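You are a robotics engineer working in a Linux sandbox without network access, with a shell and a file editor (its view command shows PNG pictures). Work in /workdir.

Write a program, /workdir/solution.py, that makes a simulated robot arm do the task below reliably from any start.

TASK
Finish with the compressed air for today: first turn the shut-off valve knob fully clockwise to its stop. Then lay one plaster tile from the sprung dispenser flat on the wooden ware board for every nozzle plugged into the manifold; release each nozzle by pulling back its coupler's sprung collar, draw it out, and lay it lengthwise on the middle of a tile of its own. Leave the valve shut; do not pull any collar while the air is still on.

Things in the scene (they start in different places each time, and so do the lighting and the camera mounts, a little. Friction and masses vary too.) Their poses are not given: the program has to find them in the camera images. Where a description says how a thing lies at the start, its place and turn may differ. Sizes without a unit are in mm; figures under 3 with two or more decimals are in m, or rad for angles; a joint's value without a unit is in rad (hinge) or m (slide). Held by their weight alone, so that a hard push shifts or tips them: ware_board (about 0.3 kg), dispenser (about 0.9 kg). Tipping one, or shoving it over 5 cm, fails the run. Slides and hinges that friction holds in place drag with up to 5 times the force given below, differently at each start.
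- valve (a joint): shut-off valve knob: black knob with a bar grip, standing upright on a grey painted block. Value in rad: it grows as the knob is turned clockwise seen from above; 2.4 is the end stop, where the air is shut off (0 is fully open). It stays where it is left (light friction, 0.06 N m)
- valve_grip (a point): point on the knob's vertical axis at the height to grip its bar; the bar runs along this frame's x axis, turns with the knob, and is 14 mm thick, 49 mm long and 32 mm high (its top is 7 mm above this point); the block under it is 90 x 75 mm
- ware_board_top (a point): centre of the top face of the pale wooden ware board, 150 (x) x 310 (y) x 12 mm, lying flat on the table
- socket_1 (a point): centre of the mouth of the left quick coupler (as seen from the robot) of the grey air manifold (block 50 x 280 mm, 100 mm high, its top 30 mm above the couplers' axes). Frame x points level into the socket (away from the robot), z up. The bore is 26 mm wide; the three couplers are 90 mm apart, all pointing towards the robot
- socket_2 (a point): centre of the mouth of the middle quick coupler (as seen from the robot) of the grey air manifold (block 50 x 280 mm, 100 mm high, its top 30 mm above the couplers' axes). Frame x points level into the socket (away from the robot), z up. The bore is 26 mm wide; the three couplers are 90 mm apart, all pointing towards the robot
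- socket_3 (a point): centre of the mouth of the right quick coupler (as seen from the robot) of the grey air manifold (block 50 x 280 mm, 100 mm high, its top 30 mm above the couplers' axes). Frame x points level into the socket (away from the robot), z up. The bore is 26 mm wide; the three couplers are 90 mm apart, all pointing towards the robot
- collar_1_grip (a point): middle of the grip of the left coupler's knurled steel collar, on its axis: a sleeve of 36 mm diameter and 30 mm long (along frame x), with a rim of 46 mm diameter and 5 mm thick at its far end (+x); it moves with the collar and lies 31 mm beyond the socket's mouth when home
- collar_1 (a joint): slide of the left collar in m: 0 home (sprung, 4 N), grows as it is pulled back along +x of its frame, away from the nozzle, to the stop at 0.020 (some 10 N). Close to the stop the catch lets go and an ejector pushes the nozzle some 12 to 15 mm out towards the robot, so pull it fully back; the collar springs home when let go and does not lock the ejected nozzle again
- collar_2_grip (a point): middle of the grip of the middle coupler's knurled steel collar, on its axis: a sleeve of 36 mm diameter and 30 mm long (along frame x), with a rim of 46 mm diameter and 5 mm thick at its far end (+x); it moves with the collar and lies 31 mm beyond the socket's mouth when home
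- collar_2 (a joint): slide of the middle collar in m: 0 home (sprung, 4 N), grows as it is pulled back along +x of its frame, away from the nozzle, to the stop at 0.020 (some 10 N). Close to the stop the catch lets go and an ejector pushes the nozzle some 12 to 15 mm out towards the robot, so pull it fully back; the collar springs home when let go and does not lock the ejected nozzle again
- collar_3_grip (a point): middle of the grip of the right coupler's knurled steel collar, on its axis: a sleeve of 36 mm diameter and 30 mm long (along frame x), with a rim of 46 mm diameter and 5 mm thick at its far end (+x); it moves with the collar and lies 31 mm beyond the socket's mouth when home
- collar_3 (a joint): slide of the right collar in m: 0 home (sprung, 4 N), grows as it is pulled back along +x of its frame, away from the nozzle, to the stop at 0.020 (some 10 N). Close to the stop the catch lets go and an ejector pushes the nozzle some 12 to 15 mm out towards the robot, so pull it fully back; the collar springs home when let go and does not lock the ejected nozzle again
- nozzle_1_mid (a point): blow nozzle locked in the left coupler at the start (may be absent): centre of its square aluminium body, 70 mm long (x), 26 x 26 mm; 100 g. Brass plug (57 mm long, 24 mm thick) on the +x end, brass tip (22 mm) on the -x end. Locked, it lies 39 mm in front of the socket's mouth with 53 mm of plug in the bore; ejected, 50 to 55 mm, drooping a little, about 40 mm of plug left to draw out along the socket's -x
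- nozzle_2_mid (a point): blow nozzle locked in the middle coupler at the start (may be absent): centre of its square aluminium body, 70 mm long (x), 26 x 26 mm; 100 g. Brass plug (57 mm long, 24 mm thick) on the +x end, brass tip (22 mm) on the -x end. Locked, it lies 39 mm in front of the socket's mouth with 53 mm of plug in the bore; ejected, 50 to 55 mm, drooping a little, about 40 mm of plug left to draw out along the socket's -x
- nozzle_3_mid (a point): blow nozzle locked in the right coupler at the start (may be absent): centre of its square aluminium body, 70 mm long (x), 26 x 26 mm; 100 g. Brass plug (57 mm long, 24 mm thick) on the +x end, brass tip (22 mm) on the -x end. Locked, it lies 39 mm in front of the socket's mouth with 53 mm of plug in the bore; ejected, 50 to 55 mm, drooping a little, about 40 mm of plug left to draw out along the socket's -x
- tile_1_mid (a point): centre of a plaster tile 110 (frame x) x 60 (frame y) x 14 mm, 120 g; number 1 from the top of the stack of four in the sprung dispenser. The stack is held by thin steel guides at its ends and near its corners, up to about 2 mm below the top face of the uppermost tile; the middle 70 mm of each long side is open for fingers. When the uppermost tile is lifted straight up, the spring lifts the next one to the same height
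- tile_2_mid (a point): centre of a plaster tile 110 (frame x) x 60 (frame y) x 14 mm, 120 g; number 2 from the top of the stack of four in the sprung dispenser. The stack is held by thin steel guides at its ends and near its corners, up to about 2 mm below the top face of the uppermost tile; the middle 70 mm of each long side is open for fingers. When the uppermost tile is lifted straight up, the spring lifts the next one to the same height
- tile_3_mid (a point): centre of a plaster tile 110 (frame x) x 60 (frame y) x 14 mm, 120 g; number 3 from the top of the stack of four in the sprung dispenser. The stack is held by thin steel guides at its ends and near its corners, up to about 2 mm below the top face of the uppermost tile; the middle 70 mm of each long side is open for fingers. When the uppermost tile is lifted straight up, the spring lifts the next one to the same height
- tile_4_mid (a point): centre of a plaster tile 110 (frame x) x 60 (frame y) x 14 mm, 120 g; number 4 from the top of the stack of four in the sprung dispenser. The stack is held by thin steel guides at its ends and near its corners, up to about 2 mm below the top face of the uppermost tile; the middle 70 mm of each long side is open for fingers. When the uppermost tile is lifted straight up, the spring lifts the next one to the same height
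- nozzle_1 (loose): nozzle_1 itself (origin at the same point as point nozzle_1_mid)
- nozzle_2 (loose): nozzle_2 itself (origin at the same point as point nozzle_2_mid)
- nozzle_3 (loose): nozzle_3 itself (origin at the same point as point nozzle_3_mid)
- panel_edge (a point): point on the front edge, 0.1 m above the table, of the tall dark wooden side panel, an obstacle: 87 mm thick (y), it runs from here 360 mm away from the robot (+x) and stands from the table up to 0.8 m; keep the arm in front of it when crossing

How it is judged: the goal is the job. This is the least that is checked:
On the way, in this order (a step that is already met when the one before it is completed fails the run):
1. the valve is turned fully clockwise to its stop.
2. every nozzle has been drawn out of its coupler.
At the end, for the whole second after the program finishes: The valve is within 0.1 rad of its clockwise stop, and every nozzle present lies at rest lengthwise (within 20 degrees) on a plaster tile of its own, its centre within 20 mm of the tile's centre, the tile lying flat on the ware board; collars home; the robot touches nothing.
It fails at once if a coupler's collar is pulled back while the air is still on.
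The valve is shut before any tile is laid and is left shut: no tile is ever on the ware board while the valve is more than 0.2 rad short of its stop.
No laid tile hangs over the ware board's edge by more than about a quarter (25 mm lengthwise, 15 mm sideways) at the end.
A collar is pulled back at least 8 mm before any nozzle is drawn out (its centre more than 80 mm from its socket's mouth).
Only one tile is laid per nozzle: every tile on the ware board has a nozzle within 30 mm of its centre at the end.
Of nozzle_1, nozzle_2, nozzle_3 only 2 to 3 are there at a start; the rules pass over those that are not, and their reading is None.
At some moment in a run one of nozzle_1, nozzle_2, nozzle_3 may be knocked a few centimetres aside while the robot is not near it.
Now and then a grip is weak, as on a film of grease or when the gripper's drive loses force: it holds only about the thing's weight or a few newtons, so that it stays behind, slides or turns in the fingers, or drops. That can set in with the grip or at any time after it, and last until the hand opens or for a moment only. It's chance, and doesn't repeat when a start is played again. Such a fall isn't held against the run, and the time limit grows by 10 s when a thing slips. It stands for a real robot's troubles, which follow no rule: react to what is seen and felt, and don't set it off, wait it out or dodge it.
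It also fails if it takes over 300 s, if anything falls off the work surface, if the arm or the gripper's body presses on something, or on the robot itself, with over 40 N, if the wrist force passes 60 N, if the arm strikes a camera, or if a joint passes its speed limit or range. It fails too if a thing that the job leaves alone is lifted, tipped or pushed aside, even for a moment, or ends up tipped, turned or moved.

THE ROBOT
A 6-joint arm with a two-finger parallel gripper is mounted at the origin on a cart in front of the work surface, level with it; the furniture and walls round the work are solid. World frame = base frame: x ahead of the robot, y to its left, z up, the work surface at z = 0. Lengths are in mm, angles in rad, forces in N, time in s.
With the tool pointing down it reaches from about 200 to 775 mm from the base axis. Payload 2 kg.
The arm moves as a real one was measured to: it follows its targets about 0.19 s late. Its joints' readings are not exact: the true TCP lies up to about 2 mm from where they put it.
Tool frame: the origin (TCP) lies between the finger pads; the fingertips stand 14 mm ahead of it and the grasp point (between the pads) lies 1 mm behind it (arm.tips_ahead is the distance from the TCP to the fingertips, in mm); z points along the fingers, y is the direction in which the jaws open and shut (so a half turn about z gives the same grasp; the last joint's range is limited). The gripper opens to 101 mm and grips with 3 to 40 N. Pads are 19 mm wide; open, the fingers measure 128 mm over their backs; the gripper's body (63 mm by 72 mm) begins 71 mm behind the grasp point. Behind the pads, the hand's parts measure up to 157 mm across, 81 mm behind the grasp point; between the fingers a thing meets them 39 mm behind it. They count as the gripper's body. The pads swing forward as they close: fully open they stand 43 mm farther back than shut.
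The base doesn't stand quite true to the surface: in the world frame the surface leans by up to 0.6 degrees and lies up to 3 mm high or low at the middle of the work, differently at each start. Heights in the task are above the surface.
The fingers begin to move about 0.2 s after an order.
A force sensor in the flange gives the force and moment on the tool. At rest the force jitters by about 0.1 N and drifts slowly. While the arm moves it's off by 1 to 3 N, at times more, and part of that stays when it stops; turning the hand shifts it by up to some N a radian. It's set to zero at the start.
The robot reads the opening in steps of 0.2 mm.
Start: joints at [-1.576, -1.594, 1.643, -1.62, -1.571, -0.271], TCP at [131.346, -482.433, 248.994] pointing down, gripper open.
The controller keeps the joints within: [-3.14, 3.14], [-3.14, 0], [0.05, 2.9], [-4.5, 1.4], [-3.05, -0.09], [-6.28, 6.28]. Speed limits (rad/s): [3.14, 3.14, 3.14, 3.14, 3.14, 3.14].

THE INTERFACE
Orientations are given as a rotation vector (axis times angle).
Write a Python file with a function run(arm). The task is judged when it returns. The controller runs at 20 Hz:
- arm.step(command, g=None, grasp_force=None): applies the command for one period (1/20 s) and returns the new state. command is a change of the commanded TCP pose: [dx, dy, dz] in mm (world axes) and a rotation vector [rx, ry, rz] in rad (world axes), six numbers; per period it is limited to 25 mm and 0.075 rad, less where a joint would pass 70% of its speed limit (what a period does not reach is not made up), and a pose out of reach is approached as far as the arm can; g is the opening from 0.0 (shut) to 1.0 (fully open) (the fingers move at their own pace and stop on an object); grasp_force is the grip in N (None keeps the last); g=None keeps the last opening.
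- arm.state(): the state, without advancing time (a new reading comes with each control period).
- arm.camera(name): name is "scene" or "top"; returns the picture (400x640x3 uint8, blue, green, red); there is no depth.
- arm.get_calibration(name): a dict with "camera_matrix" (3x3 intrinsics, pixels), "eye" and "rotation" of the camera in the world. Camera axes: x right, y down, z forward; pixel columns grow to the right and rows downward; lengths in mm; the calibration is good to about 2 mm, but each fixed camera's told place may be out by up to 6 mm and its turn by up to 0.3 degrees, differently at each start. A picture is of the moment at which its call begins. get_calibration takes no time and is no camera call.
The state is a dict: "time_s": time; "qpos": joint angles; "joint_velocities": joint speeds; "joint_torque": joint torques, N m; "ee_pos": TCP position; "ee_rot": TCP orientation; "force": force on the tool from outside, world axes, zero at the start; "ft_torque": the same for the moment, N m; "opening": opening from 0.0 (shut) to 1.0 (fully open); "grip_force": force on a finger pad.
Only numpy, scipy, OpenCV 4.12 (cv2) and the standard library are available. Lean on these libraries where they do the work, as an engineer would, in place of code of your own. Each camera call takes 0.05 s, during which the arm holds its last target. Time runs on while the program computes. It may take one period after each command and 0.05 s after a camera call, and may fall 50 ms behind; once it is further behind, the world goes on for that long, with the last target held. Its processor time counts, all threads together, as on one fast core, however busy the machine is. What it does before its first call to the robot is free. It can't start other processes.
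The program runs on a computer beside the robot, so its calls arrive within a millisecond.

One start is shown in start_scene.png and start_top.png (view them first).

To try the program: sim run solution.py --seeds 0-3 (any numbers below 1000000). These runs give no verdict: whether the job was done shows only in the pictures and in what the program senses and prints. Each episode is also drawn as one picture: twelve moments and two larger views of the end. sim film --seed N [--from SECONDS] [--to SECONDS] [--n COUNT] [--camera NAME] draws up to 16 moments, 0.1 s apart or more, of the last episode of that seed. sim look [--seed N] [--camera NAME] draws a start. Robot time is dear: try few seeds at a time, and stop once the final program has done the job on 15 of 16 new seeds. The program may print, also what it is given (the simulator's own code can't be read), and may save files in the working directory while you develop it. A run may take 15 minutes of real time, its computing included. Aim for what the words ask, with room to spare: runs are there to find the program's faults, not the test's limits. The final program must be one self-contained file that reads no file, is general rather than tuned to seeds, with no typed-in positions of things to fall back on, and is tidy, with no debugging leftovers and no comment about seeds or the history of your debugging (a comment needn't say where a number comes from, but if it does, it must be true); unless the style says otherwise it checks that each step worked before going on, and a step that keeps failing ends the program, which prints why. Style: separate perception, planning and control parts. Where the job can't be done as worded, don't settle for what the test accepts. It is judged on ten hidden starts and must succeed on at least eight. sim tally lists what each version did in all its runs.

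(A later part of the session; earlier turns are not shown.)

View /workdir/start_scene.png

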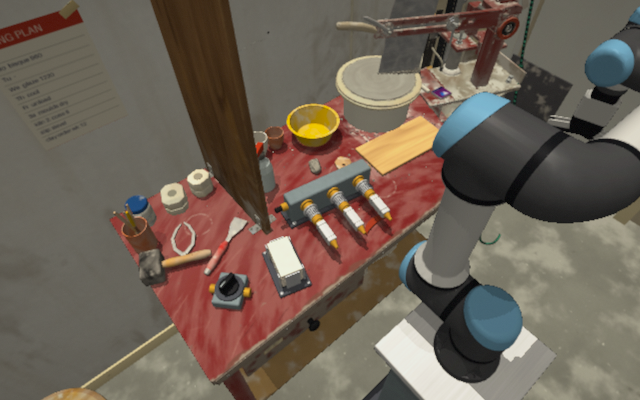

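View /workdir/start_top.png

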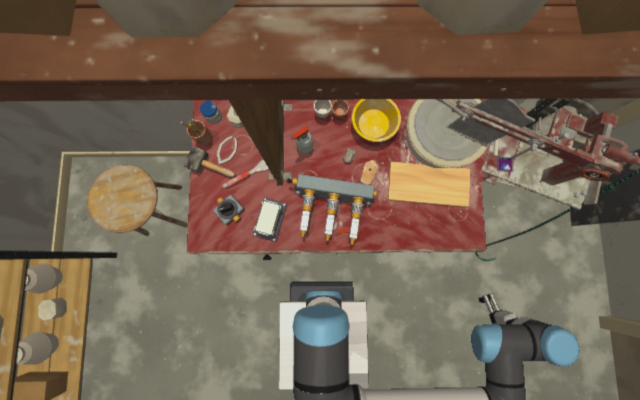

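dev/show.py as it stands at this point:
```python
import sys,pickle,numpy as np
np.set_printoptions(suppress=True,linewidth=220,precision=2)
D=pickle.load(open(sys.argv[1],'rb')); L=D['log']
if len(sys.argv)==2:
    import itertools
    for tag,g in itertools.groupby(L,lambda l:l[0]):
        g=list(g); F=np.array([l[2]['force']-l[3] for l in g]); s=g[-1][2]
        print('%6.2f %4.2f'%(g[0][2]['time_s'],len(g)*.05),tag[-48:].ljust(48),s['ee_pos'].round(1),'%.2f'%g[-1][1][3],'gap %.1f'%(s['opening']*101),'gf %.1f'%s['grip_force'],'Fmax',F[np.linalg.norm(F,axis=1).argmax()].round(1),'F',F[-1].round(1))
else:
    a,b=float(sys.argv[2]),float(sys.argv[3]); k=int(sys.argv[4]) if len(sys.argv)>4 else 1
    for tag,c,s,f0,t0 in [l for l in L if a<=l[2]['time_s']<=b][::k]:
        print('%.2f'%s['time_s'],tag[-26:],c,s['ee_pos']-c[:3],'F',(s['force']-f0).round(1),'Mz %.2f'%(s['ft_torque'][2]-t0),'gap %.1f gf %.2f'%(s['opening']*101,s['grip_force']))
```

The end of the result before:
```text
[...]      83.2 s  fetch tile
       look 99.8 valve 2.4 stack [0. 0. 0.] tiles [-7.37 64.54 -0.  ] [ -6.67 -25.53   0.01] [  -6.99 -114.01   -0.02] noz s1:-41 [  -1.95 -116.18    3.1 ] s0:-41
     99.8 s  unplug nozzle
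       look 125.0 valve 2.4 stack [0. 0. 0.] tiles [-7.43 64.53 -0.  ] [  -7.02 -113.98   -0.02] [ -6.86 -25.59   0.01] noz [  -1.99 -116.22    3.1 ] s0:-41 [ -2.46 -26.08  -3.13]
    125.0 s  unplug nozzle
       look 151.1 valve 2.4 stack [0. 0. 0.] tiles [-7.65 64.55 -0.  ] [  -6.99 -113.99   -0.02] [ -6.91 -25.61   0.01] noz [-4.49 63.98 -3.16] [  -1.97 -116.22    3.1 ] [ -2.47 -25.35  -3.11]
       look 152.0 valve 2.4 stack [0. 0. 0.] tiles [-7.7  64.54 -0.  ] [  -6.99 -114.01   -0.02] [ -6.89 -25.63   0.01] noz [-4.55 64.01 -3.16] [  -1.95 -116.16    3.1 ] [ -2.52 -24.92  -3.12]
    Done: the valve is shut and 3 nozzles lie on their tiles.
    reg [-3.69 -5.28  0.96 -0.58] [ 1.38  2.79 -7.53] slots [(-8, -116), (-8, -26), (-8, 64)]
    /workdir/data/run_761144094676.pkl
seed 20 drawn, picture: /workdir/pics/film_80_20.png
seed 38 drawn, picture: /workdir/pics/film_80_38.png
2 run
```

View /workdir/pics/film_80_20.png

```bash
cd /workdir/dev && cat pics.py replay.py off.py; python3 show.py ../data/run_740734318517.pkl | cut -c1-200 | sed -n 1,200p
```

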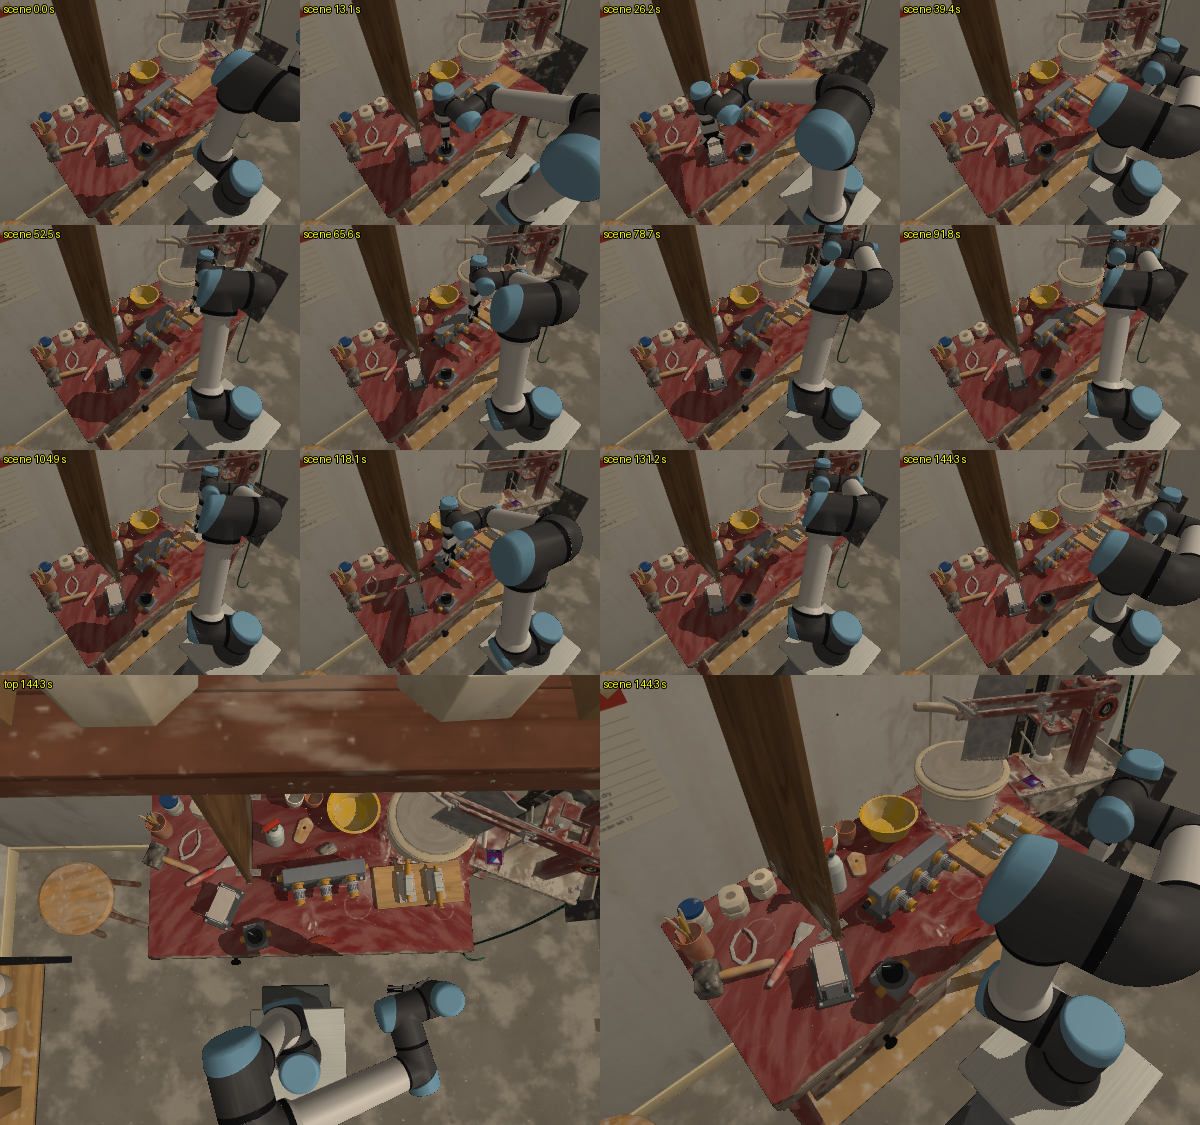

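```text
from off import *
from lib import ortho,Cam
D=pickle.load(open(sys.argv[1],'rb')); ts=[float(t) for t in sys.argv[2:]]
class One:
    def __init__(s,im): s.im=im
    def get_calibration(s,n): return D['cal'][n]
    def camera(s,n): return s.im
rows=[]; cam=Cam(D['cal']['top'])
for t in ts:
    n,tt,im=min([p for p in D['pics'] if p[0]=='top'],key=lambda p:abs(p[1]-t)); v=S.View(One(im),'top')
    o=lambda m:ortho(m,cam,(520,-100),40,190,520,1.05)
    f=np.dstack([v.maps['white'],v.maps['pale'],v.maps['brass']]).astype(np.float32)
    rows.append(np.hstack([o(im),np.uint8(np.clip(o(f),0,1)*255)]))
cv2.imwrite('/tmp/a.png',np.vstack(rows))
from off import *
import glob
class Rep:
    def __init__(s,D): s.D=D; s.k=0
    def get_calibration(s,n): return s.D['cal'][n]
    def camera(s,n): s.k+=1; assert s.D['pics'][s.k-1][0]==n; return s.D['pics'][s.k-1][2]
for f in sys.argv[1:]:
    D=pickle.load(open(f,'rb')); a=Rep(D); e=S.Eyes(a); sc=e.look(); P=S.Planner(e,sc); print(f); d0=e.dispenser
    while a.k<len(D['pics']):
        k=a.k; sc=e.look(); a.k=k; v=S.View(a,'top')
        ns=[v.score(S.nozzle_template(52),n.pose) for n in sc.nozzles]; e._tiles(v,sc.nozzles)
        loc=lambda t:np.r_[S.to_local(sc.board,t.pose[:2]),t.pose[2]-sc.board[2]]
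        try: st=P.next_step(sc,[]); st=st and st.action
        except S.Mishap as m: st=str(m)
        print(' %.0f'%D['pics'][k][1],'T',*['%s %.2f'%(loc(t).round(2),v.score(S.tile_template(26),t.pose)) for t in sc.tiles],'N',np.array(ns),*[loc(n) for n in sc.nozzles if not P.socket_of(n)],'st',sc.stack.pose-d0,sc.stack.pose is e.dispenser,st)
import sys,pickle,time,itertools; sys.path.insert(0,'/workdir')
import numpy as np, cv2, solution as S
np.set_printoptions(suppress=True,linewidth=220,precision=2)
class Fake:
    def __init__(s,d): s.d=d; s.k=0
    def get_calibration(s,n): return s.d[n+'_cal']
    def camera(s,n): s.k+=1; return s.d[n][s.k%len(s.d[n])]
def fake(i): return Fake(pickle.load(open(f'/workdir/data/seed{i}.pkl','rb')))
if __name__=='__main__':
  for i in range(24):
    a=fake(i); t=time.process_time(); e=S.Eyes(a); t1=time.process_time(); sc=e.look(); t2=time.process_time(); v=e.first
    print(i,'t %.1f %.1f'%(t1-t,t2-t1),np.array([v.score(T,p) for T,p in((S.MANIFOLD,e.manifold),(S.VALVE,e.valve),(S.STACK,e.dispenser),(S.BOARD,e.board))]),'panel',e.panel[:2],e.valve_from_side[0]-e.valve,'val %.2f'%sc.valve_value,len(sc.tiles))
    N=v.search(S.nozzle_template(52),S.FULL_TURN,.3,5)
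    print('     ',[(round(float(v.score(S.nozzle_template(52),p)),2)) for p in N],[np.r_[S.to_local(e.manifold,e.camera.at_height(n,80).pose[:2]),n.pose[2]-e.manifold[2]] for n in sc.nozzles])
  1.58 0.05 shut_valve/turn_valve/hover                      [ 131.3 -482.4  249. ] -1.30 gap 101.1 gf 0.0 Fmax [-0.1 -0.1 -0.1] F [-0.1 -0.1 -0.1]
  1.63 2.50 shut_valve/turn_valve/hover/travel/glide         [390.4 115.1 137.1] 0.05 gap 48.1 gf 0.0 Fmax [-3.8 -3.9  1. ] F [-2.9 -3.4 -0.2]
  4.13 0.05 shut_valve/turn_valve/hover/fingers              [392.6 120.6 136. ] 0.05 gap 48.1 gf 0.0 Fmax [-3.  -4.2 -0.3] F [-3.  -4.2 -0.3]
  4.18 0.95 shut_valve/turn_valve/to_z/shift/glide           [396.6 131.1  77.2] 0.05 gap 48.1 gf 0.0 Fmax [-3.6 -4.5  1. ] F [-3.6 -4.3  0.2]
  5.13 0.10 lve/turn_valve/pinch/_centre_on/tare/settle/wait [396.5 131.1  72.4] 0.05 gap 48.1 gf 0.0 Fmax [-3.5 -4.4  0.1] F [-3.5 -4.4  0.1]
  5.23 0.40 ut_valve/turn_valve/pinch/_centre_on/tare/settle [396.6 131.1  69.1] 0.05 gap 48.1 gf 0.0 Fmax [-3.7 -4.7  0.6] F [-3.7 -4.3  0.7]
  5.63 0.15 shut_valve/turn_valve/pinch/_centre_on/tare      [396.6 131.1  69.1] 0.05 gap 48.1 gf 0.0 Fmax [-3.6 -4.4  0.7] F [-3.5 -4.3  0.7]
  5.78 0.50 shut_valve/turn_valve/pinch/_centre_on/fingers   [396.6 131.6  69.2] 0.05 gap 24.3 gf 2.2 Fmax [-1.6  7.3  6.8] F [-1.5  4.1  3.6]
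  6.28 0.40 ut_valve/turn_valve/pinch/_centre_on/shift/glide [396.6 135.   69.3] 0.05 gap 17.3 gf 2.2 Fmax [-1.9  3.8  4.4] F [-0.8  3.9  4.1]
  6.68 0.30 shut_valve/turn_valve/pinch/_centre_on/wait      [396.6 136.7  69.3] 0.05 gap 14.5 gf 2.3 Fmax [-0.6  4.   4. ] F [-0.3  0.1  3.5]
  6.98 0.05 shut_valve/turn_valve/pinch                      [396.7 136.7  69.6] 0.05 gap 12.6 gf 36.4 Fmax [-5.4 -0.2 13.4] F [-5.4 -0.2 13.4]
  7.03 0.40 shut_valve/turn_valve/pinch/wait                 [396.6 136.7  69.6] 0.05 gap 12.6 gf 36.3 Fmax [-4.7 -0.4 13.2] F [-4.6 -0.7 13.1]
  7.43 6.15 shut_valve/turn_valve                            [399.3 138.   69.8] -2.21 gap 12.4 gf 35.4 Fmax [-4.5 -0.5 13. ] F [ 2.4 -1.5  1.9]
 13.58 0.45 shut_valve/turn_valve/release/fingers            [399.7 138.5  70. ] -2.21 gap 39.9 gf 0.0 Fmax [ 7.4  3.6 -0.4] F [ 7.1  3.4 -0.6]
 14.03 0.10 lve/turn_valve/pinch/_centre_on/tare/settle/wait [399.7 138.5  70. ] -2.21 gap 39.9 gf 0.0 Fmax [ 7.1  3.4 -0.7] F [ 7.1  3.4 -0.7]
 14.13 0.05 ut_valve/turn_valve/pinch/_centre_on/tare/settle [399.8 138.5  70. ] -2.21 gap 39.9 gf 0.0 Fmax [ 7.2  3.5 -0.5] F [ 7.2  3.5 -0.5]
 14.18 0.15 shut_valve/turn_valve/pinch/_centre_on/tare      [399.7 138.5  70. ] -2.21 gap 39.9 gf 0.0 Fmax [ 7.3  3.6 -0.6] F [ 7.3  3.6 -0.6]
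 14.33 0.55 shut_valve/turn_valve/pinch/_centre_on/fingers   [399.6 138.6  70. ] -2.21 gap 14.2 gf 2.4 Fmax [-2.3  0.8  3.3] F [-2.2  0.8  2.8]
 14.88 0.15 ut_valve/turn_valve/pinch/_centre_on/shift/glide [399.6 138.7  70. ] -2.21 gap 14.2 gf 2.4 Fmax [-2.1  0.8  2.9] F [-1.8  0.7  2.3]
 15.03 0.30 shut_valve/turn_valve/pinch/_centre_on/wait      [399.5 138.8  70.1] -2.21 gap 14.2 gf 2.6 Fmax [-1.3  0.9  1.9] F [-0.2  0.1  1.2]
 15.33 0.05 shut_valve/turn_valve/pinch                      [399.5 138.8  70.1] -2.21 gap 13.8 gf 12.1 Fmax [-1.3  0.   3.4] F [-1.3  0.   3.4]
 15.38 0.40 shut_valve/turn_valve/pinch/wait                 [399.5 138.8  70.1] -2.21 gap 13.8 gf 12.0 Fmax [-1.  -0.1  3.4] F [-1.  -0.1  3.2]
 15.78 0.45 shut_valve/turn_valve/release/fingers            [399.4 138.8  70. ] -2.21 gap 39.9 gf 0.0 Fmax [-1.1 -0.   3.6] F [0.3 0.  0.2]
 16.23 0.55 shut_valve/look/look/travel/to_z/shift/glide     [399.8 138.8 117.1] -2.21 gap 39.9 gf 0.0 Fmax [ 0.9  0.6 -0.5] F [0.2 0.6 0.3]
 16.78 1.20 shut_valve/look/look/travel/glide                [236.  318.9 134.1] -2.21 gap 39.9 gf 0.0 Fmax [ 2.1 -1.   0.2] F [ 0.3  0.5 -0. ]
 17.98 0.10 shut_valve/look/look/settle/wait                 [229.4 325.6 134. ] -2.21 gap 39.9 gf 0.0 Fmax [0.2 0.5 0.4] F [-0.   0.2 -0. ]
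 18.08 0.40 shut_valve/look/look/settle                      [225.1 329.9 134. ] -2.21 gap 39.9 gf 0.0 Fmax [ 0.6 -0.4  0.2] F [ 0.4 -0.2  0.3]
 19.12 0.05 fetch_tile/feel_level/feel_top/hover             [225. 330. 134.] -2.21 gap 39.9 gf 0.0 Fmax [ 0.5 -0.1  0. ] F [ 0.5 -0.1  0. ]
 19.18 1.75 etch_tile/feel_level/feel_top/hover/travel/glide [494.6 248.9 134. ] -3.56 gap -0.0 gf 0.0 Fmax [ 2.  -5.6 -0.6] F [ 0.6 -5.2 -0.1]
 20.93 0.05 fetch_tile/feel_level/feel_top/hover/fingers     [498.  247.9 134. ] -3.56 gap -0.0 gf 0.0 Fmax [ 1.8 -5.8  0.2] F [ 1.8 -5.8  0.2]
 20.98 0.50 fetch_tile/feel_level/feel_top/to_z/shift/glide  [503.9 246.1 107.8] -3.56 gap -0.0 gf 0.0 Fmax [ 1.6 -5.8  0.5] F [ 1.4 -5.6 -0.1]
 21.48 0.10 /feel_level/feel_top/creep_down/tare/settle/wait [503.8 246.  102.3] -3.56 gap -0.0 gf 0.0 Fmax [ 1.4 -5.5 -0.1] F [ 1.4 -5.5 -0.1]
 21.57 0.35 _tile/feel_level/feel_top/creep_down/tare/settle [503.9 246.   98.8] -3.56 gap -0.0 gf 0.0 Fmax [ 1.5 -5.6  0.1] F [ 1.4 -5.5  0.5]
 21.93 0.15 fetch_tile/feel_level/feel_top/creep_down/tare   [503.8 246.   98.7] -3.56 gap -0.0 gf 0.0 Fmax [ 1.4 -5.6  0.3] F [ 1.4 -5.6  0.3]
 22.07 1.35 fetch_tile/feel_level/feel_top/creep_down        [503.9 246.   87. ] -3.56 gap -0.0 gf 0.0 Fmax [-0.  -0.1  0.7] F [ 0.1 -0.2 -0. ]
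 23.43 0.25 fetch_tile/feel_level/feel_top/shift/glide       [503.9 246.   91.3] -3.56 gap -0.0 gf 0.0 Fmax [ 0.1  0.3 -0.5] F [ 0.1  0.3 -0.5]
 23.68 0.85 fetch_tile/take/fingers                          [503.9 246.1  96.1] -3.56 gap 75.9 gf 0.0 Fmax [ 0.1 -0.1 -0.9] F [ 0.1 -0.  -0.8]
 24.52 0.40 fetch_tile/take/straddle/to_z/shift/glide        [504.  246.1  78.8] -3.56 gap 75.9 gf 0.0 Fmax [ 0.3  0.  -0.9] F [ 0.2  0.2 -0.1]
 24.93 0.10 etch_tile/take/pinch/_centre_on/tare/settle/wait [503.8 246.   72.2] -3.56 gap 75.9 gf 0.0 Fmax [ 0.3  0.  -0.3] F [-0.1 -0.1 -0.3]
 25.02 0.40 fetch_tile/take/pinch/_centre_on/tare/settle     [503.9 246.   67.3] -3.56 gap 75.9 gf 0.0 Fmax [ 0.5  0.2 -0.1] F [0.3 0.2 0.1]
 25.43 0.15 fetch_tile/take/pinch/_centre_on/tare            [503.9 246.   67.2] -3.56 gap 75.9 gf 0.0 Fmax [0.2 0.2 0. ] F [0.2 0.2 0. ]
 25.57 0.45 fetch_tile/take/pinch/_centre_on/fingers         [503.9 246.   67.2] -3.56 gap 60.0 gf 4.1 Fmax [ 0.3 -0.5 -0.9] F [-0.1 -0.   0.2]
 26.02 0.05 fetch_tile/take/pinch                            [503.8 246.   67.2] -3.56 gap 59.5 gf 18.2 Fmax [-0.3 -0.2  0.4] F [-0.3 -0.2  0.4]
 26.07 0.40 fetch_tile/take/pinch/wait                       [503.9 246.   67.2] -3.56 gap 59.5 gf 18.2 Fmax [-0.2 -0.4  0.1] F [-0.1 -0.2  0.3]
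 26.48 0.80 fetch_tile/shift/glide                           [503.9 246.   83.9] -3.56 gap 59.5 gf 18.2 Fmax [ 0.2 -0.2 -2. ] F [-0.3 -0.  -1.7]
 27.27 0.40 fetch_tile/put/travel/to_z/shift/glide           [504.  246.1 112.4] -3.56 gap 59.5 gf 18.1 Fmax [-0.4 -0.1 -2.4] F [-0.2 -0.2 -1.5]
 27.68 2.70 fetch_tile/put/travel/glide                      [ 503.7 -470.3  127.6] -3.07 gap 59.5 gf 18.1 Fmax [ 0.1  2.2 -2.2] F [ 0.5  1.6 -1.3]
 30.38 1.70 fetch_tile/put/glide                             [ 564.8 -490.7   56.4] -3.07 gap 59.5 gf 18.1 Fmax [-0.3  2.8 -1.3] F [ 0.7  2.4 -1.2]
 32.08 0.10 fetch_tile/put/creep_down/tare/settle/wait       [ 565.6 -490.6   51.2] -3.07 gap 59.5 gf 18.2 Fmax [ 0.3  2.6 -2.1] F [ 0.5  2.3 -1.4]
 32.17 0.40 fetch_tile/put/creep_down/tare/settle            [ 566.1 -490.7   47.5] -3.07 gap 59.5 gf 18.1 Fmax [ 0.4  2.5 -1.4] F [ 0.4  2.3 -1.3]
 32.58 0.15 fetch_tile/put/creep_down/tare                   [ 566.1 -490.7   47.5] -3.07 gap 59.5 gf 18.1 Fmax [ 0.4  2.3 -1.4] F [ 0.4  2.3 -1.4]
 32.73 2.50 fetch_tile/put/creep_down                        [ 566.2 -490.9   24.9] -3.07 gap 59.5 gf 19.0 Fmax [-2.3  2.2 10.4] F [-2.3  2.2 10.4]
 35.23 0.30 fetch_tile/put/release/fingers                   [ 566.1 -490.8   25.5] -3.07 gap 69.6 gf 0.0 Fmax [-1.6  1.4  7.5] F [-0.1 -0.5  1.5]
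 35.52 0.85 look/look/travel/to_z/shift/glide                [ 566.3 -491.   117.4] -3.07 gap 70.0 gf 0.0 Fmax [ 0.5 -0.5  1.2] F [ 0.4 -0.3  1. ]
 36.38 1.55 look/look/travel/glide                           [ 241.  -338.3  134.7] -3.07 gap 70.0 gf 0.0 Fmax [ 1.1 -1.4  1.6] F [-0.4  0.6  0.7]
 37.92 0.10 look/look/settle/wait                            [ 231.6 -333.5  134.4] -3.07 gap 70.0 gf 0.0 Fmax [-0.6  0.1  1.7] F [-0.6  0.1  1.7]
 38.02 0.40 look/look/settle                                 [ 225.1 -330.1  134. ] -3.07 gap 70.0 gf 0.0 Fmax [-0.   0.4  1.2] F [ 0.3 -0.   1.1]
 39.13 0.05 fetch_tile/hover                                 [ 225. -330.  134.] -3.07 gap 70.0 gf 0.0 Fmax [-0.  -0.2  1.1] F [-0.  -0.2  1.1]
 39.18 2.40 fetch_tile/hover/travel/glide                    [494.2 233.7 134.4] -3.56 gap 75.9 gf 0.0 Fmax [-1.2 -3.2  1.8] F [-0.6 -1.4  1.2]
 41.58 0.05 fetch_tile/hover/fingers                         [497.5 238.1 134.2] -3.56 gap 75.9 gf 0.0 Fmax [-0.4 -1.9  0.7] F [-0.4 -1.9  0.7]
 41.63 0.05 fetch_tile/take/fingers                          [499.9 241.1 134.2] -3.56 gap 75.9 gf 0.0 Fmax [-0.4 -1.8  0.9] F [-0.4 -1.8  0.9]
 41.68 0.80 fetch_tile/take/straddle/to_z/shift/glide        [503.9 246.   77.9] -3.56 gap 75.9 gf 0.0 Fmax [-0.7 -3.   2. ] F [ 0.  -2.   1.3]
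 42.48 0.10 etch_tile/take/pinch/_centre_on/tare/settle/wait [503.8 246.   71.6] -3.56 gap 75.9 gf 0.0 Fmax [-0.5 -2.3  1. ] F [-0.4 -2.3  0.8]
 42.58 0.40 fetch_tile/take/pinch/_centre_on/tare/settle     [503.9 246.   67.3] -3.56 gap 75.9 gf 0.0 Fmax [-0.7 -2.4  1.4] F [-0.4 -2.2  1.3]
 42.98 0.15 fetch_tile/take/pinch/_centre_on/tare            [503.9 246.   67.2] -3.56 gap 75.9 gf 0.0 Fmax [-0.5 -2.3  1.5] F [-0.5 -2.3  1.5]
 43.13 0.45 fetch_tile/take/pinch/_centre_on/fingers         [503.9 246.   67.2] -3.56 gap 60.0 gf 4.4 Fmax [ 0.4 -0.6 -0.9] F [-0.3 -0.2  0.1]
 43.58 0.05 fetch_tile/take/pinch                            [503.9 246.   67.2] -3.56 gap 59.5 gf 18.4 Fmax [-0.2 -0.2  0.1] F [-0.2 -0.2  0.1]
 43.63 0.40 fetch_tile/take/pinch/wait                       [503.9 246.   67.2] -3.56 gap 59.5 gf 18.4 Fmax [-0.3 -0.2 -0.1] F [-0.2 -0.2  0.1]
 44.03 0.80 fetch_tile/shift/glide                           [503.9 246.   83.9] -3.56 gap 59.5 gf 18.3 Fmax [-0.2  0.1 -2. ] F [-0.1 -0.4 -1.8]
 44.83 0.40 fetch_tile/put/travel/to_z/shift/glide           [504.  246.1 113. ] -3.56 gap 59.5 gf 18.3 Fmax [-0.5 -0.2 -2.6] F [ 0.5  0.4 -2.1]
 45.23 2.40 fetch_tile/put/travel/glide                      [ 503.7 -370.9  132. ] -3.07 gap 59.5 gf 18.3 Fmax [ 1.3  2.4 -1.7] F [ 0.4  1.  -1.4]
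 47.63 1.60 fetch_tile/put/glide                             [ 557.1 -389.    62. ] -3.07 gap 59.5 gf 18.3 Fmax [-0.9  2.3 -1.7] F [ 0.5  2.4 -1.5]
 49.23 0.10 fetch_tile/put/creep_down/tare/settle/wait       [ 558.  -388.9   56.3] -3.07 gap 59.5 gf 18.3 Fmax [ 0.5  1.9 -2. ] F [ 0.5  1.9 -2. ]
 49.33 0.45 fetch_tile/put/creep_down/tare/settle            [ 558.6 -388.9   52. ] -3.07 gap 59.5 gf 18.3 Fmax [ 0.7  2.2 -1.4] F [ 0.7  2.2 -1.1]
 49.78 0.15 fetch_tile/put/creep_down/tare                   [ 558.6 -388.9   51.9] -3.07 gap 59.5 gf 18.3 Fmax [ 0.6  2.3 -1.1] F [ 0.6  2.3 -1.1]
 49.93 3.00 fetch_tile/put/creep_down                        [ 558.8 -389.    24.2] -3.07 gap 59.5 gf 19.1 Fmax [-2.4  2.4  9.2] F [-2.4  2.4  9.2]
 52.93 0.30 fetch_tile/put/release/fingers                   [ 558.7 -389.    24.6] -3.07 gap 69.6 gf 0.0 Fmax [-1.8  1.8  6.9] F [-0.5 -0.   1.2]
 53.23 0.85 look/look/travel/to_z/shift/glide                [ 559.  -389.2  116.7] -3.07 gap 70.0 gf 0.0 Fmax [-0.2 -0.   0.8] F [-0.4 -0.6  0.2]
 54.08 1.45 look/look/travel/glide                           [ 239.9 -333.3  134.5] -3.07 gap 70.0 gf 0.0 Fmax [ 0.4 -0.7  1.9] F [-1.  -0.2  0.6]
 55.53 0.10 look/look/settle/wait                            [ 230.9 -331.4  134.3] -3.07 gap 70.0 gf 0.0 Fmax [-0.3  0.   1.4] F [-0.4 -0.5  0.9]
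 55.63 0.40 look/look/settle                                 [ 225.1 -330.   134. ] -3.07 gap 70.0 gf 0.0 Fmax [-0.3 -0.1  1. ] F [ 0.3 -0.3  0.7]
 56.98 0.05 unplug_nozzle/feel_level/feel_top/hover          [ 225. -330.  134.] -3.07 gap 70.0 gf 0.0 Fmax [ 0.2 -0.4  0.7] F [ 0.2 -0.4  0.7]
 57.03 0.15 eel_level/feel_top/hover/travel/to_z/shift/glide [ 225.  -330.   134.4] -3.07 gap 70.0 gf 0.0 Fmax [ 0.2 -0.5  0.7] F [ 0.  -0.2  0.6]
 57.18 1.75 ug_nozzle/feel_level/feel_top/hover/travel/glide [ 582.2 -108.4  136.8] -3.01 gap -0.0 gf 0.0 Fmax [-0.4  0.5  1.8] F [0.  0.  1.2]
 58.93 0.05 unplug_nozzle/feel_level/feel_top/hover/fingers  [ 587.1 -105.2  136.7] -3.01 gap -0.0 gf 0.0 Fmax [ 0.2 -0.1  1.3] F [ 0.2 -0.1  1.3]
 58.98 0.30 plug_nozzle/feel_level/feel_top/to_z/shift/glide [595.7 -99.4 128.4] -3.01 gap -0.0 gf 0.0 Fmax [-0.3  0.1  1.4] F [0.1 0.4 1.2]
< truncated lines 130-142 >
...3.13 0.15 unplug_nozzle/pull_collar/pinch/_centre_on/tare  [ 551.  -195.7   73.8] -3.01 gap 52.1 gf 0.0 Fmax [ 0.1  0.3 -0.4] F [ 0.2  0.  -0.4]
 63.28 0.50 plug_nozzle/pull_collar/pinch/_centre_on/fingers [ 551.  -195.2   73.8] -3.01 gap 35.3 gf 2.2 Fmax [-2.   4.2  4. ] F [-2.   4.2  4. ]
 63.78 0.15 _nozzle/pull_collar/pinch/_centre_on/shift/glide [ 551.  -195.1   73.8] -3.01 gap 35.3 gf 2.1 Fmax [-1.9  3.9  3.7] F [-1.9  3.9  3.7]
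 63.93 0.30 unplug_nozzle/pull_collar/pinch/_centre_on/wait  [ 551.  -194.9   73.8] -3.01 gap 34.8 gf 2.2 Fmax [-2.1  3.8  4.1] F [-1.4  3.3  3.7]
 64.23 0.15 _nozzle/pull_collar/pinch/_centre_on/shift/glide [ 551.  -194.9   73.9] -3.01 gap 34.8 gf 2.2 Fmax [-1.4  3.1  3.7] F [-1.4  2.8  3.2]
 64.38 0.30 unplug_nozzle/pull_collar/pinch/_centre_on/wait  [ 551.  -194.8   73.9] -3.01 gap 34.8 gf 2.4 Fmax [-1.   2.2  3. ] F [-0.4  1.   2.4]
 64.68 0.05 unplug_nozzle/pull_collar/pinch                  [ 551.  -194.7   74.1] -3.01 gap 33.9 gf 32.4 Fmax [-2.7  2.3  6.4] F [-2.7  2.3  6.4]
 64.73 0.40 unplug_nozzle/pull_collar/pinch/wait             [ 551.  -194.8   74.1] -3.01 gap 33.9 gf 32.3 Fmax [-2.5  2.3  6.4] F [-2.6  2.   6.3]
 65.13 2.45 unplug_nozzle/pull_collar/slide                  [ 571.4 -192.1   74.4] -3.01 gap 33.9 gf 32.5 Fmax [-21.8  -0.6   8.1] F [-21.8  -0.6   8.1]
 67.58 0.40 unplug_nozzle/pull_collar/wait                   [ 570.4 -192.3   74.5] -3.01 gap 33.6 gf 31.6 Fmax [-18.7  -0.8   6. ] F [-9.4 -1.8  0. ]
 67.98 0.60 unplug_nozzle/pull_collar/shift/glide            [ 556.1 -194.1   74.4] -3.01 gap 33.6 gf 31.1 Fmax [-9.2 -1.9 -0.2] F [-4.1 -2.1 -4.3]
 68.58 0.35 unplug_nozzle/pull_collar/release/fingers        [ 552.2 -194.5   74.9] -3.01 gap 47.9 gf 0.0 Fmax [-3.4 -2.6 -5.7] F [-0.   0.1 -0.3]
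 68.93 0.05 unplug_nozzle/take/fingers                       [ 552.1 -194.6   74.9] -3.01 gap 48.1 gf 0.0 Fmax [ 0.   0.2 -0.4] F [ 0.   0.2 -0.4]
 68.98 0.80 unplug_nozzle/take/glide                         [ 496.  -202.3   75. ] -3.01 gap 48.1 gf 0.0 Fmax [ 0.6 -0.4 -0.4] F [ 0.2 -0.  -0.2]
 69.78 0.15 unplug_nozzle/take/straddle/to_z/shift/glide     [ 487.  -203.4   75.1] -3.01 gap 48.1 gf 0.0 Fmax [ 0.3 -0.2 -0.5] F [-0.1 -0.  -0. ]
 69.93 0.10 ug_nozzle/take/pinch/_centre_on/tare/settle/wait [ 484.9 -203.7   75.4] -3.01 gap 48.1 gf 0.0 Fmax [ 0.1  0.1 -0.2] F [ 0.1  0.1 -0.2]
 70.03 0.25 unplug_nozzle/take/pinch/_centre_on/tare/settle  [ 483.7 -203.8   75.7] -3.01 gap 48.1 gf 0.0 Fmax [ 0.2 -0.1 -0.5] F [ 0.4 -0.1 -0.3]
 70.28 0.15 unplug_nozzle/take/pinch/_centre_on/tare         [ 483.7 -203.8   75.6] -3.01 gap 48.1 gf 0.0 Fmax [ 0.3 -0.1 -0.7] F [ 0.3 -0.1 -0.7]
 70.43 0.50 unplug_nozzle/take/pinch/_centre_on/fingers      [ 483.7 -203.8   75.7] -3.01 gap 25.9 gf 3.4 Fmax [-0.2  0.5  1.5] F [-0.6  0.4  1.2]
 70.93 0.05 unplug_nozzle/take/pinch                         [ 483.6 -203.8   75.8] -3.01 gap 25.2 gf 20.7 Fmax [-1.1  1.   2.8] F [-1.1  1.   2.8]
 70.98 0.40 unplug_nozzle/take/pinch/wait                    [ 483.6 -203.8   75.8] -3.01 gap 25.2 gf 20.6 Fmax [-1.   1.   2.7] F [-1.   1.   2.7]
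 71.38 2.60 unplug_nozzle/draw_and_lay/slide                 [ 435.6 -210.    75.6] -3.01 gap 25.2 gf 20.2 Fmax [-0.9  0.9  2.5] F [ 0.1  0.2 -0.6]
 73.98 0.75 unplug_nozzle/draw_and_lay/lift/shift/glide      [ 432.  -210.4   85.7] -3.01 gap 25.2 gf 20.2 Fmax [-0.5 -0.1 -1.3] F [-0.  -0.  -1.4]
 74.73 0.50 _nozzle/draw_and_lay/put/travel/to_z/shift/glide [ 432.3 -210.7  127.2] -3.01 gap 25.2 gf 20.2 Fmax [-0.5 -0.2 -1.9] F [-0.6  0.  -0.7]
 75.23 3.45 unplug_nozzle/draw_and_lay/put/travel/glide      [ 502.9 -488.7  143.6] 0.07 gap 25.2 gf 20.1 Fmax [-9.8  0.  -0.5] F [-9.5  0.1 -0.8]
 78.68 1.40 unplug_nozzle/draw_and_lay/put/glide             [ 547.4 -494.2   82.1] 0.07 gap 25.2 gf 20.1 Fmax [-10.4  -0.8  -0.9] F [-8.9 -0.4 -0.8]
 80.08 0.10 zle/draw_and_lay/put/creep_down/tare/settle/wait [ 551.  -494.1   79.7] 0.07 gap 25.2 gf 20.1 Fmax [-9.3 -0.4 -1. ] F [-9.3 -0.4 -1. ]
 80.18 0.40 g_nozzle/draw_and_lay/put/creep_down/tare/settle [ 553.3 -494.2   77.6] 0.07 gap 25.2 gf 20.1 Fmax [-10.1  -0.3  -0.3] F [-10.   -0.2  -0.3]
 80.58 0.15 unplug_nozzle/draw_and_lay/put/creep_down/tare   [ 553.3 -494.2   77.5] 0.07 gap 25.2 gf 20.1 Fmax [-10.   -0.2  -0.3] F [-10.   -0.2  -0.3]
 80.73 2.60 unplug_nozzle/draw_and_lay/put/creep_down        [ 553.4 -494.3   53.8] 0.07 gap 25.2 gf 20.9 Fmax [-1.2  0.6  5.8] F [-1.2  0.6  5.8]
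 83.33 0.35 unplug_nozzle/draw_and_lay/put/release/fingers   [ 553.4 -494.2   54.5] 0.07 gap 36.0 gf 0.0 Fmax [-1.   0.5  5.4] F [ 0.4 -0.3  0.9]
 83.68 0.65 look/look/travel/to_z/shift/glide                [ 553.6 -494.5  116.6] 0.07 gap 36.0 gf 0.0 Fmax [ 1.5 -0.5  0.3] F [ 1.5 -0.5  0.3]
 84.33 1.50 look/look/travel/glide                           [ 243.1 -340.   134.8] 0.07 gap 36.0 gf 0.0 Fmax [ 1.9 -0.3  1.1] F [0.1 0.7 0.7]
 85.83 0.10 look/look/settle/wait                            [ 232.6 -334.3  134.4] 0.07 gap 36.0 gf 0.0 Fmax [0.1 0.1 1.2] F [0.1 0.1 1.2]
 85.93 0.45 look/look/settle                                 [ 225.1 -330.   134. ] 0.07 gap 36.0 gf 0.0 Fmax [ 1.  -0.5  1.3] F [ 1.1 -0.6  1. ]
 87.12 0.05 move_nozzle/take_loose/feel_top/hover            [ 225. -330.  134.] 0.07 gap 36.0 gf 0.0 Fmax [ 1.  -0.4  1.1] F [ 1.  -0.4  1.1]
 87.17 0.15 ake_loose/feel_top/hover/travel/to_z/shift/glide [ 225.  -329.9  134.8] 0.07 gap 36.0 gf 0.0 Fmax [ 1.  -0.5  0.9] F [ 0.7 -0.5  0.9]
 87.32 1.60 ve_nozzle/take_loose/feel_top/hover/travel/glide [ 566.4 -491.8  139.6] 0.05 gap -0.0 gf 0.0 Fmax [-1.6  1.   0.5] F [ 0.5 -0.1  0.8]
 88.92 0.05 move_nozzle/take_loose/feel_top/hover/fingers    [ 572.5 -494.5  139.5] 0.05 gap -0.0 gf 0.0 Fmax [ 0.5 -0.3  0.3] F [ 0.5 -0.3  0.3]
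 88.97 0.80 move_nozzle/take_loose/feel_top/to_z/shift/glide [ 584.6 -499.8   83.3] 0.05 gap -0.0 gf 0.0 Fmax [ 0.2 -0.2  1.9] F [ 0.2 -0.1  0.4]
 89.77 0.10 /take_loose/feel_top/creep_down/tare/settle/wait [ 584.5 -499.7   77.5] 0.05 gap -0.0 gf 0.0 Fmax [ 0.3 -0.3  0.7] F [ 0.3 -0.3  0.7]
 89.87 0.35 ozzle/take_loose/feel_top/creep_down/tare/settle [ 584.6 -499.7   73.8] 0.05 gap -0.0 gf 0.0 Fmax [ 0.3 -0.2  1.3] F [ 0.6 -0.2  1.1]
 90.22 0.15 move_nozzle/take_loose/feel_top/creep_down/tare  [ 584.6 -499.7   73.8] 0.05 gap -0.0 gf 0.0 Fmax [ 0.5 -0.3  1.3] F [ 0.5 -0.1  1.2]
 90.37 0.50 move_nozzle/take_loose/feel_top/creep_down       [ 584.6 -499.8   70.9] 0.05 gap 0.0 gf 3.6 Fmax [-2.   1.9  7.1] F [-2.   1.9  7.1]
 90.87 0.25 move_nozzle/take_loose/feel_top/shift/glide      [ 584.6 -499.7   74.8] 0.05 gap -0.0 gf 0.0 Fmax [-1.4  1.3  4.6] F [ 0.1  0.2 -0.4]
 91.12 0.60 move_nozzle/take_loose/take/fingers              [ 584.6 -499.7   79.5] 0.05 gap 47.6 gf 0.0 Fmax [-0.1  0.1 -1.1] F [ 0.   0.1 -0.9]
 91.72 0.15 move_nozzle/take_loose/take/glide                [ 584.6 -499.7   79.6] 0.05 gap 48.1 gf 0.0 Fmax [-0.1 -0.  -1.1] F [ 0.   0.  -0.9]
 91.87 0.10 _loose/take/straddle/creep_down/tare/settle/wait [ 584.6 -499.8   79.5] 0.05 gap 48.1 gf 0.0 Fmax [ 0.2  0.2 -1. ] F [-0.1  0.1 -0.8]
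 91.97 0.05 /take_loose/take/straddle/creep_down/tare/settle [ 584.6 -499.8   79.5] 0.05 gap 48.1 gf 0.0 Fmax [ 0.   0.1 -0.8] F [ 0.   0.1 -0.8]
 92.02 0.15 _nozzle/take_loose/take/straddle/creep_down/tare [ 584.6 -499.8   79.5] 0.05 gap 48.1 gf 0.0 Fmax [ 0.1  0.1 -1. ] F [ 0.1  0.1 -1. ]
 92.17 3.00 move_nozzle/take_loose/take/straddle/creep_down  [ 584.6 -499.8   51.3] 0.05 gap 48.1 gf 0.0 Fmax [-0.3 -0.   1. ] F [-0.2  0.1  0.6]
 95.17 0.10 ake_loose/take/pinch/_centre_on/tare/settle/wait [ 584.6 -499.8   50.4] 0.05 gap 48.1 gf 0.0 Fmax [0.1 0.2 0.6] F [0.1 0.2 0.6]
 95.27 0.25 zle/take_loose/take/pinch/_centre_on/tare/settle [ 584.6 -499.8   49.6] 0.05 gap 48.1 gf 0.0 Fmax [0.1 0.1 0.7] F [0.2 0.4 0.6]
 95.52 0.15 ove_nozzle/take_loose/take/pinch/_centre_on/tare [ 584.6 -499.8   49.5] 0.05 gap 48.1 gf 0.0 Fmax [0.2 0.1 0.6] F [0.2 0.1 0.6]
 95.67 0.50 _nozzle/take_loose/take/pinch/_centre_on/fingers [ 584.7 -499.8   49.6] 0.05 gap 27.1 gf 3.8 Fmax [-0.1 -0.   0.9] F [-0.1 -0.   0.9]
 96.17 0.05 move_nozzle/take_loose/take/pinch                [ 584.7 -499.9   49.8] 0.05 gap 26.4 gf 14.6 Fmax [ 0.3 -0.1  2. ] F [ 0.3 -0.1  2. ]
 96.22 0.40 move_nozzle/take_loose/take/pinch/wait           [ 584.7 -499.9   49.8] 0.05 gap 26.4 gf 14.6 Fmax [ 0.1 -0.   1.8] F [-0.1  0.   1.7]
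 96.62 0.75 move_nozzle/draw_and_lay/lift/shift/glide        [ 584.6 -499.7   59.5] 0.05 gap 26.4 gf 14.3 Fmax [ 0.1 -0.  -2.1] F [ 0.  -0.2 -1.7]
 97.37 0.35 move_nozzle/draw_and_lay/lift/to_z/shift/glide   [ 584.6 -499.7   72.8] 0.05 gap 26.4 gf 14.3 Fmax [ 0.1 -0.3 -2.6] F [-0.3  0.2 -2. ]
 97.72 1.00 move_nozzle/draw_and_lay/lift/shift/glide        [ 515.8 -499.9   83.7] 0.05 gap 26.4 gf 14.3 Fmax [ 0.   0.8 -2. ] F [ 0.   0.8 -2. ]
 98.72 0.50 _nozzle/draw_and_lay/put/travel/to_z/shift/glide [ 504.5 -500.   123.8] 0.05 gap 26.4 gf 14.3 Fmax [-0.4  0.  -2.4] F [-0.1 -0.1 -1.7]
 99.22 3.50 move_nozzle/draw_and_lay/put/travel/glide        [ 504.3 -393.2  142.8] -3.07 gap 26.4 gf 14.3 Fmax [ 8.9  2.8 -1.4] F [ 8.7 -0.3 -1.6]
102.72 1.30 move_nozzle/draw_and_lay/put/glide               [ 538.8 -391.4   81.6] -3.07 gap 26.4 gf 14.3 Fmax [ 9.4  0.1 -1.6] F [ 8.9  0.2 -0.8]
104.02 0.10 zle/draw_and_lay/put/creep_down/tare/settle/wait [ 542.8 -391.3   79.1] -3.07 gap 26.4 gf 14.3 Fmax [ 8.9 -0.2 -1.2] F [ 8.9 -0.2 -1.2]
104.12 0.40 e_nozzle/draw_and_lay/put/creep_down/tare/settle [ 545.4 -391.2   76.8] -3.07 gap 26.4 gf 14.3 Fmax [ 8.9 -0.  -1.3] F [ 8.7  0.1 -1.1]
104.52 0.15 move_nozzle/draw_and_lay/put/creep_down/tare     [ 545.4 -391.3   76.8] -3.07 gap 26.4 gf 14.3 Fmax [ 8.7  0.1 -1.1] F [ 8.7  0.3 -0.9]
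104.67 3.05 move_nozzle/draw_and_lay/put/creep_down          [ 545.6 -391.5   48.7] -3.07 gap 26.4 gf 14.9 Fmax [-2.   2.   9.9] F [-2.   2.   9.9]
107.72 0.30 move_nozzle/draw_and_lay/put/release/fingers     [ 545.5 -391.3   49.2] -3.07 gap 35.7 gf 0.0 Fmax [-1.5  1.4  7.6] F [ 0.1 -0.1  1.1]
108.02 0.70 look/look/travel/to_z/shift/glide                [ 545.8 -391.6  118.5] -3.07 gap 36.0 gf 0.0 Fmax [ 0.7 -0.2  1.4] F [ 0.5 -0.2  1.5]
108.72 1.40 look/look/travel/glide                           [ 241.3 -333.8  134.5] -3.07 gap 36.0 gf 0.0 Fmax [ 2.4 -0.9  0.4] F [-0.   0.1  1.1]
110.12 0.10 look/look/settle/wait                            [ 231.6 -331.7  134.3] -3.07 gap 36.0 gf 0.0 Fmax [0.2 0.  1. ] F [0.2 0.  1. ]
110.22 0.40 look/look/settle                                 [ 225.1 -330.   134. ] -3.07 gap 36.0 gf 0.0 Fmax [0.7 0.  1.1] F [ 0.6 -0.1  0.8]
111.33 0.05 unplug_nozzle/pull_collar/hover                  [ 225. -330.  134.] -3.07 gap 36.0 gf 0.0 Fmax [ 0.7 -0.1  0.7] F [ 0.7 -0.1  0.7]
111.38 0.15 nozzle/pull_collar/hover/travel/to_z/shift/glide [ 225.  -330.   134.3] -3.07 gap 36.0 gf 0.0 Fmax [ 0.8 -0.2  0.8] F [ 0.8 -0.   0.6]
111.53 1.75 unplug_nozzle/pull_collar/hover/travel/glide     [517.1 -28.7 136. ] -3.01 gap 52.1 gf 0.0 Fmax [-0.5  0.7  1.9] F [0.7 0.2 0.7]
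113.28 0.05 unplug_nozzle/pull_collar/hover/fingers          [520.9 -24.5 135.9] -3.01 gap 52.1 gf 0.0 Fmax [0.6 0.5 0.8] F [0.6 0.5 0.8]
113.33 0.75 lug_nozzle/pull_collar/straddle/to_z/shift/glide [528.1 -16.7  84.4] -3.01 gap 52.1 gf 0.0 Fmax [-0.  -0.2  1.8] F [0.2 0.6 0.8]
114.08 0.10 le/pull_collar/pinch/_centre_on/tare/settle/wait [528.  -16.7  77.6] -3.01 gap 52.1 gf 0.0 Fmax [0.3 0.2 1.1] F [0.3 0.2 1.1]
114.17 0.40 _nozzle/pull_collar/pinch/_centre_on/tare/settle [528.  -16.7  72.5] -3.01 gap 52.1 gf 0.0 Fmax [0.4 0.4 1.3] F [0.3 0.5 1.2]
114.58 0.15 unplug_nozzle/pull_collar/pinch/_centre_on/tare  [528.  -16.7  72.5] -3.01 gap 52.1 gf 0.0 Fmax [0.4 0.4 1.4] F [0.4 0.2 1.2]
114.72 0.45 plug_nozzle/pull_collar/pinch/_centre_on/fingers [528.  -16.4  72.5] -3.01 gap 34.8 gf 3.2 Fmax [-3.3  8.   6.3] F [-1.4  2.1  2.3]
115.17 0.15 _nozzle/pull_collar/pinch/_centre_on/shift/glide [528.  -16.4  72.5] -3.01 gap 34.8 gf 3.1 Fmax [-1.4  2.1  2.4] F [-1.3  1.6  2.1]
115.33 0.30 unplug_nozzle/pull_collar/pinch/_centre_on/wait  [527.9 -16.4  72.5] -3.01 gap 34.8 gf 2.9 Fmax [-1.2  1.3  2.1] F [-1.   0.7  1.6]
115.62 0.05 unplug_nozzle/pull_collar/pinch                  [528.  -16.3  72.7] -3.01 gap 33.6 gf 32.7 Fmax [-3.7  1.2  6.8] F [-3.7  1.2  6.8]
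115.67 0.40 unplug_nozzle/pull_collar/pinch/wait             [528.  -16.4  72.8] -3.01 gap 33.6 gf 32.7 Fmax [-3.4  0.9  6.6] F [-3.3  1.1  6.5]
116.08 2.40 unplug_nozzle/pull_collar/slide                  [548.3 -13.7  73. ] -3.01 gap 33.6 gf 33.0 Fmax [-22.1  -2.    9.7] F [-22.1  -2.    9.7]
118.47 0.40 unplug_nozzle/pull_collar/wait                   [547.3 -13.9  73.1] -3.01 gap 33.6 gf 32.0 Fmax [-18.6  -1.8   7. ] F [-9.2 -2.  -0.3]
118.88 0.60 unplug_nozzle/pull_collar/shift/glide            [532.9 -15.7  73. ] -3.01 gap 33.6 gf 31.4 Fmax [-9.2 -2.  -0.5] F [-4.  -1.6 -5.7]
119.47 0.35 unplug_nozzle/pull_collar/release/fingers        [529.2 -16.2  73.7] -3.01 gap 47.9 gf 0.0 Fmax [-3.4 -1.7 -7.3] F [ 0.3  0.2 -0.2]
119.83 0.05 unplug_nozzle/take/fingers                       [529.1 -16.3  73.7] -3.01 gap 48.1 gf 0.0 Fmax [ 0.2  0.1 -0.4] F [ 0.2  0.1 -0.4]
119.88 0.80 unplug_nozzle/take/glide                         [473.1 -23.7  73.8] -3.01 gap 48.1 gf 0.0 Fmax [ 1.2  0.1 -0.7] F [-0.1 -0.1 -0.5]
120.67 0.15 unplug_nozzle/take/straddle/to_z/shift/glide     [464.  -24.9  73.9] -3.01 gap 48.1 gf 0.0 Fmax [-0.2 -0.2 -0.8] F [-0.2 -0.2 -0.8]
120.83 0.10 ug_nozzle/take/pinch/_centre_on/tare/settle/wait [461.9 -25.2  74.2] -3.01 gap 48.1 gf 0.0 Fmax [ 0.1 -0.3 -0.4] F [ 0.1 -0.3 -0.4]
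120.92 0.25 unplug_nozzle/take/pinch/_centre_on/tare/settle  [460.7 -25.3  74.4] -3.01 gap 48.1 gf 0.0 Fmax [ 0.3 -0.5 -0.6] F [ 0.1 -0.3 -0.6]
121.17 0.15 unplug_nozzle/take/pinch/_centre_on/tare         [460.6 -25.3  74.4] -3.01 gap 48.1 gf 0.0 Fmax [ 0.4 -0.4 -0.6] F [ 0.4 -0.2 -0.5]
121.33 0.50 unplug_nozzle/take/pinch/_centre_on/fingers      [460.6 -25.3  74.5] -3.01 gap 25.9 gf 3.3 Fmax [-0.1  0.2  1.2] F [-0.5  0.2  0.8]
121.83 0.05 unplug_nozzle/take/pinch                         [460.7 -25.3  74.5] -3.01 gap 25.2 gf 21.3 Fmax [-1.   0.6  2.4] F [-1.   0.6  2.4]
121.88 0.40 unplug_nozzle/take/pinch/wait                    [460.6 -25.2  74.4] -3.01 gap 25.4 gf 15.3 Fmax [-0.4  1.3  1.4] F [-0.4  0.9  1.2]
122.28 2.60 unplug_nozzle/draw_and_lay/slide                 [412.6 -31.5  74.3] -3.01 gap 25.4 gf 15.0 Fmax [-0.2  0.6 -1.4] F [ 0.   0.1 -0.7]
124.88 0.75 unplug_nozzle/draw_and_lay/lift/shift/glide      [409.  -32.   84.5] -3.01 gap 25.4 gf 15.0 Fmax [ 0.1  0.2 -1.9] F [-0.2  0.2 -1.1]
125.62 0.50 _nozzle/draw_and_lay/put/travel/to_z/shift/glide [409.3 -32.1 126.1] -3.01 gap 25.4 gf 15.0 Fmax [-0.6  0.3 -2.5] F [-1.   0.2 -0.6]
126.12 3.45 unplug_nozzle/draw_and_lay/put/travel/glide      [ 502.5 -485.2  143.6] 0.07 gap 25.4 gf 15.0 Fmax [-10.3   0.7  -0.8] F [-9.5 -0.5 -0.7]
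```

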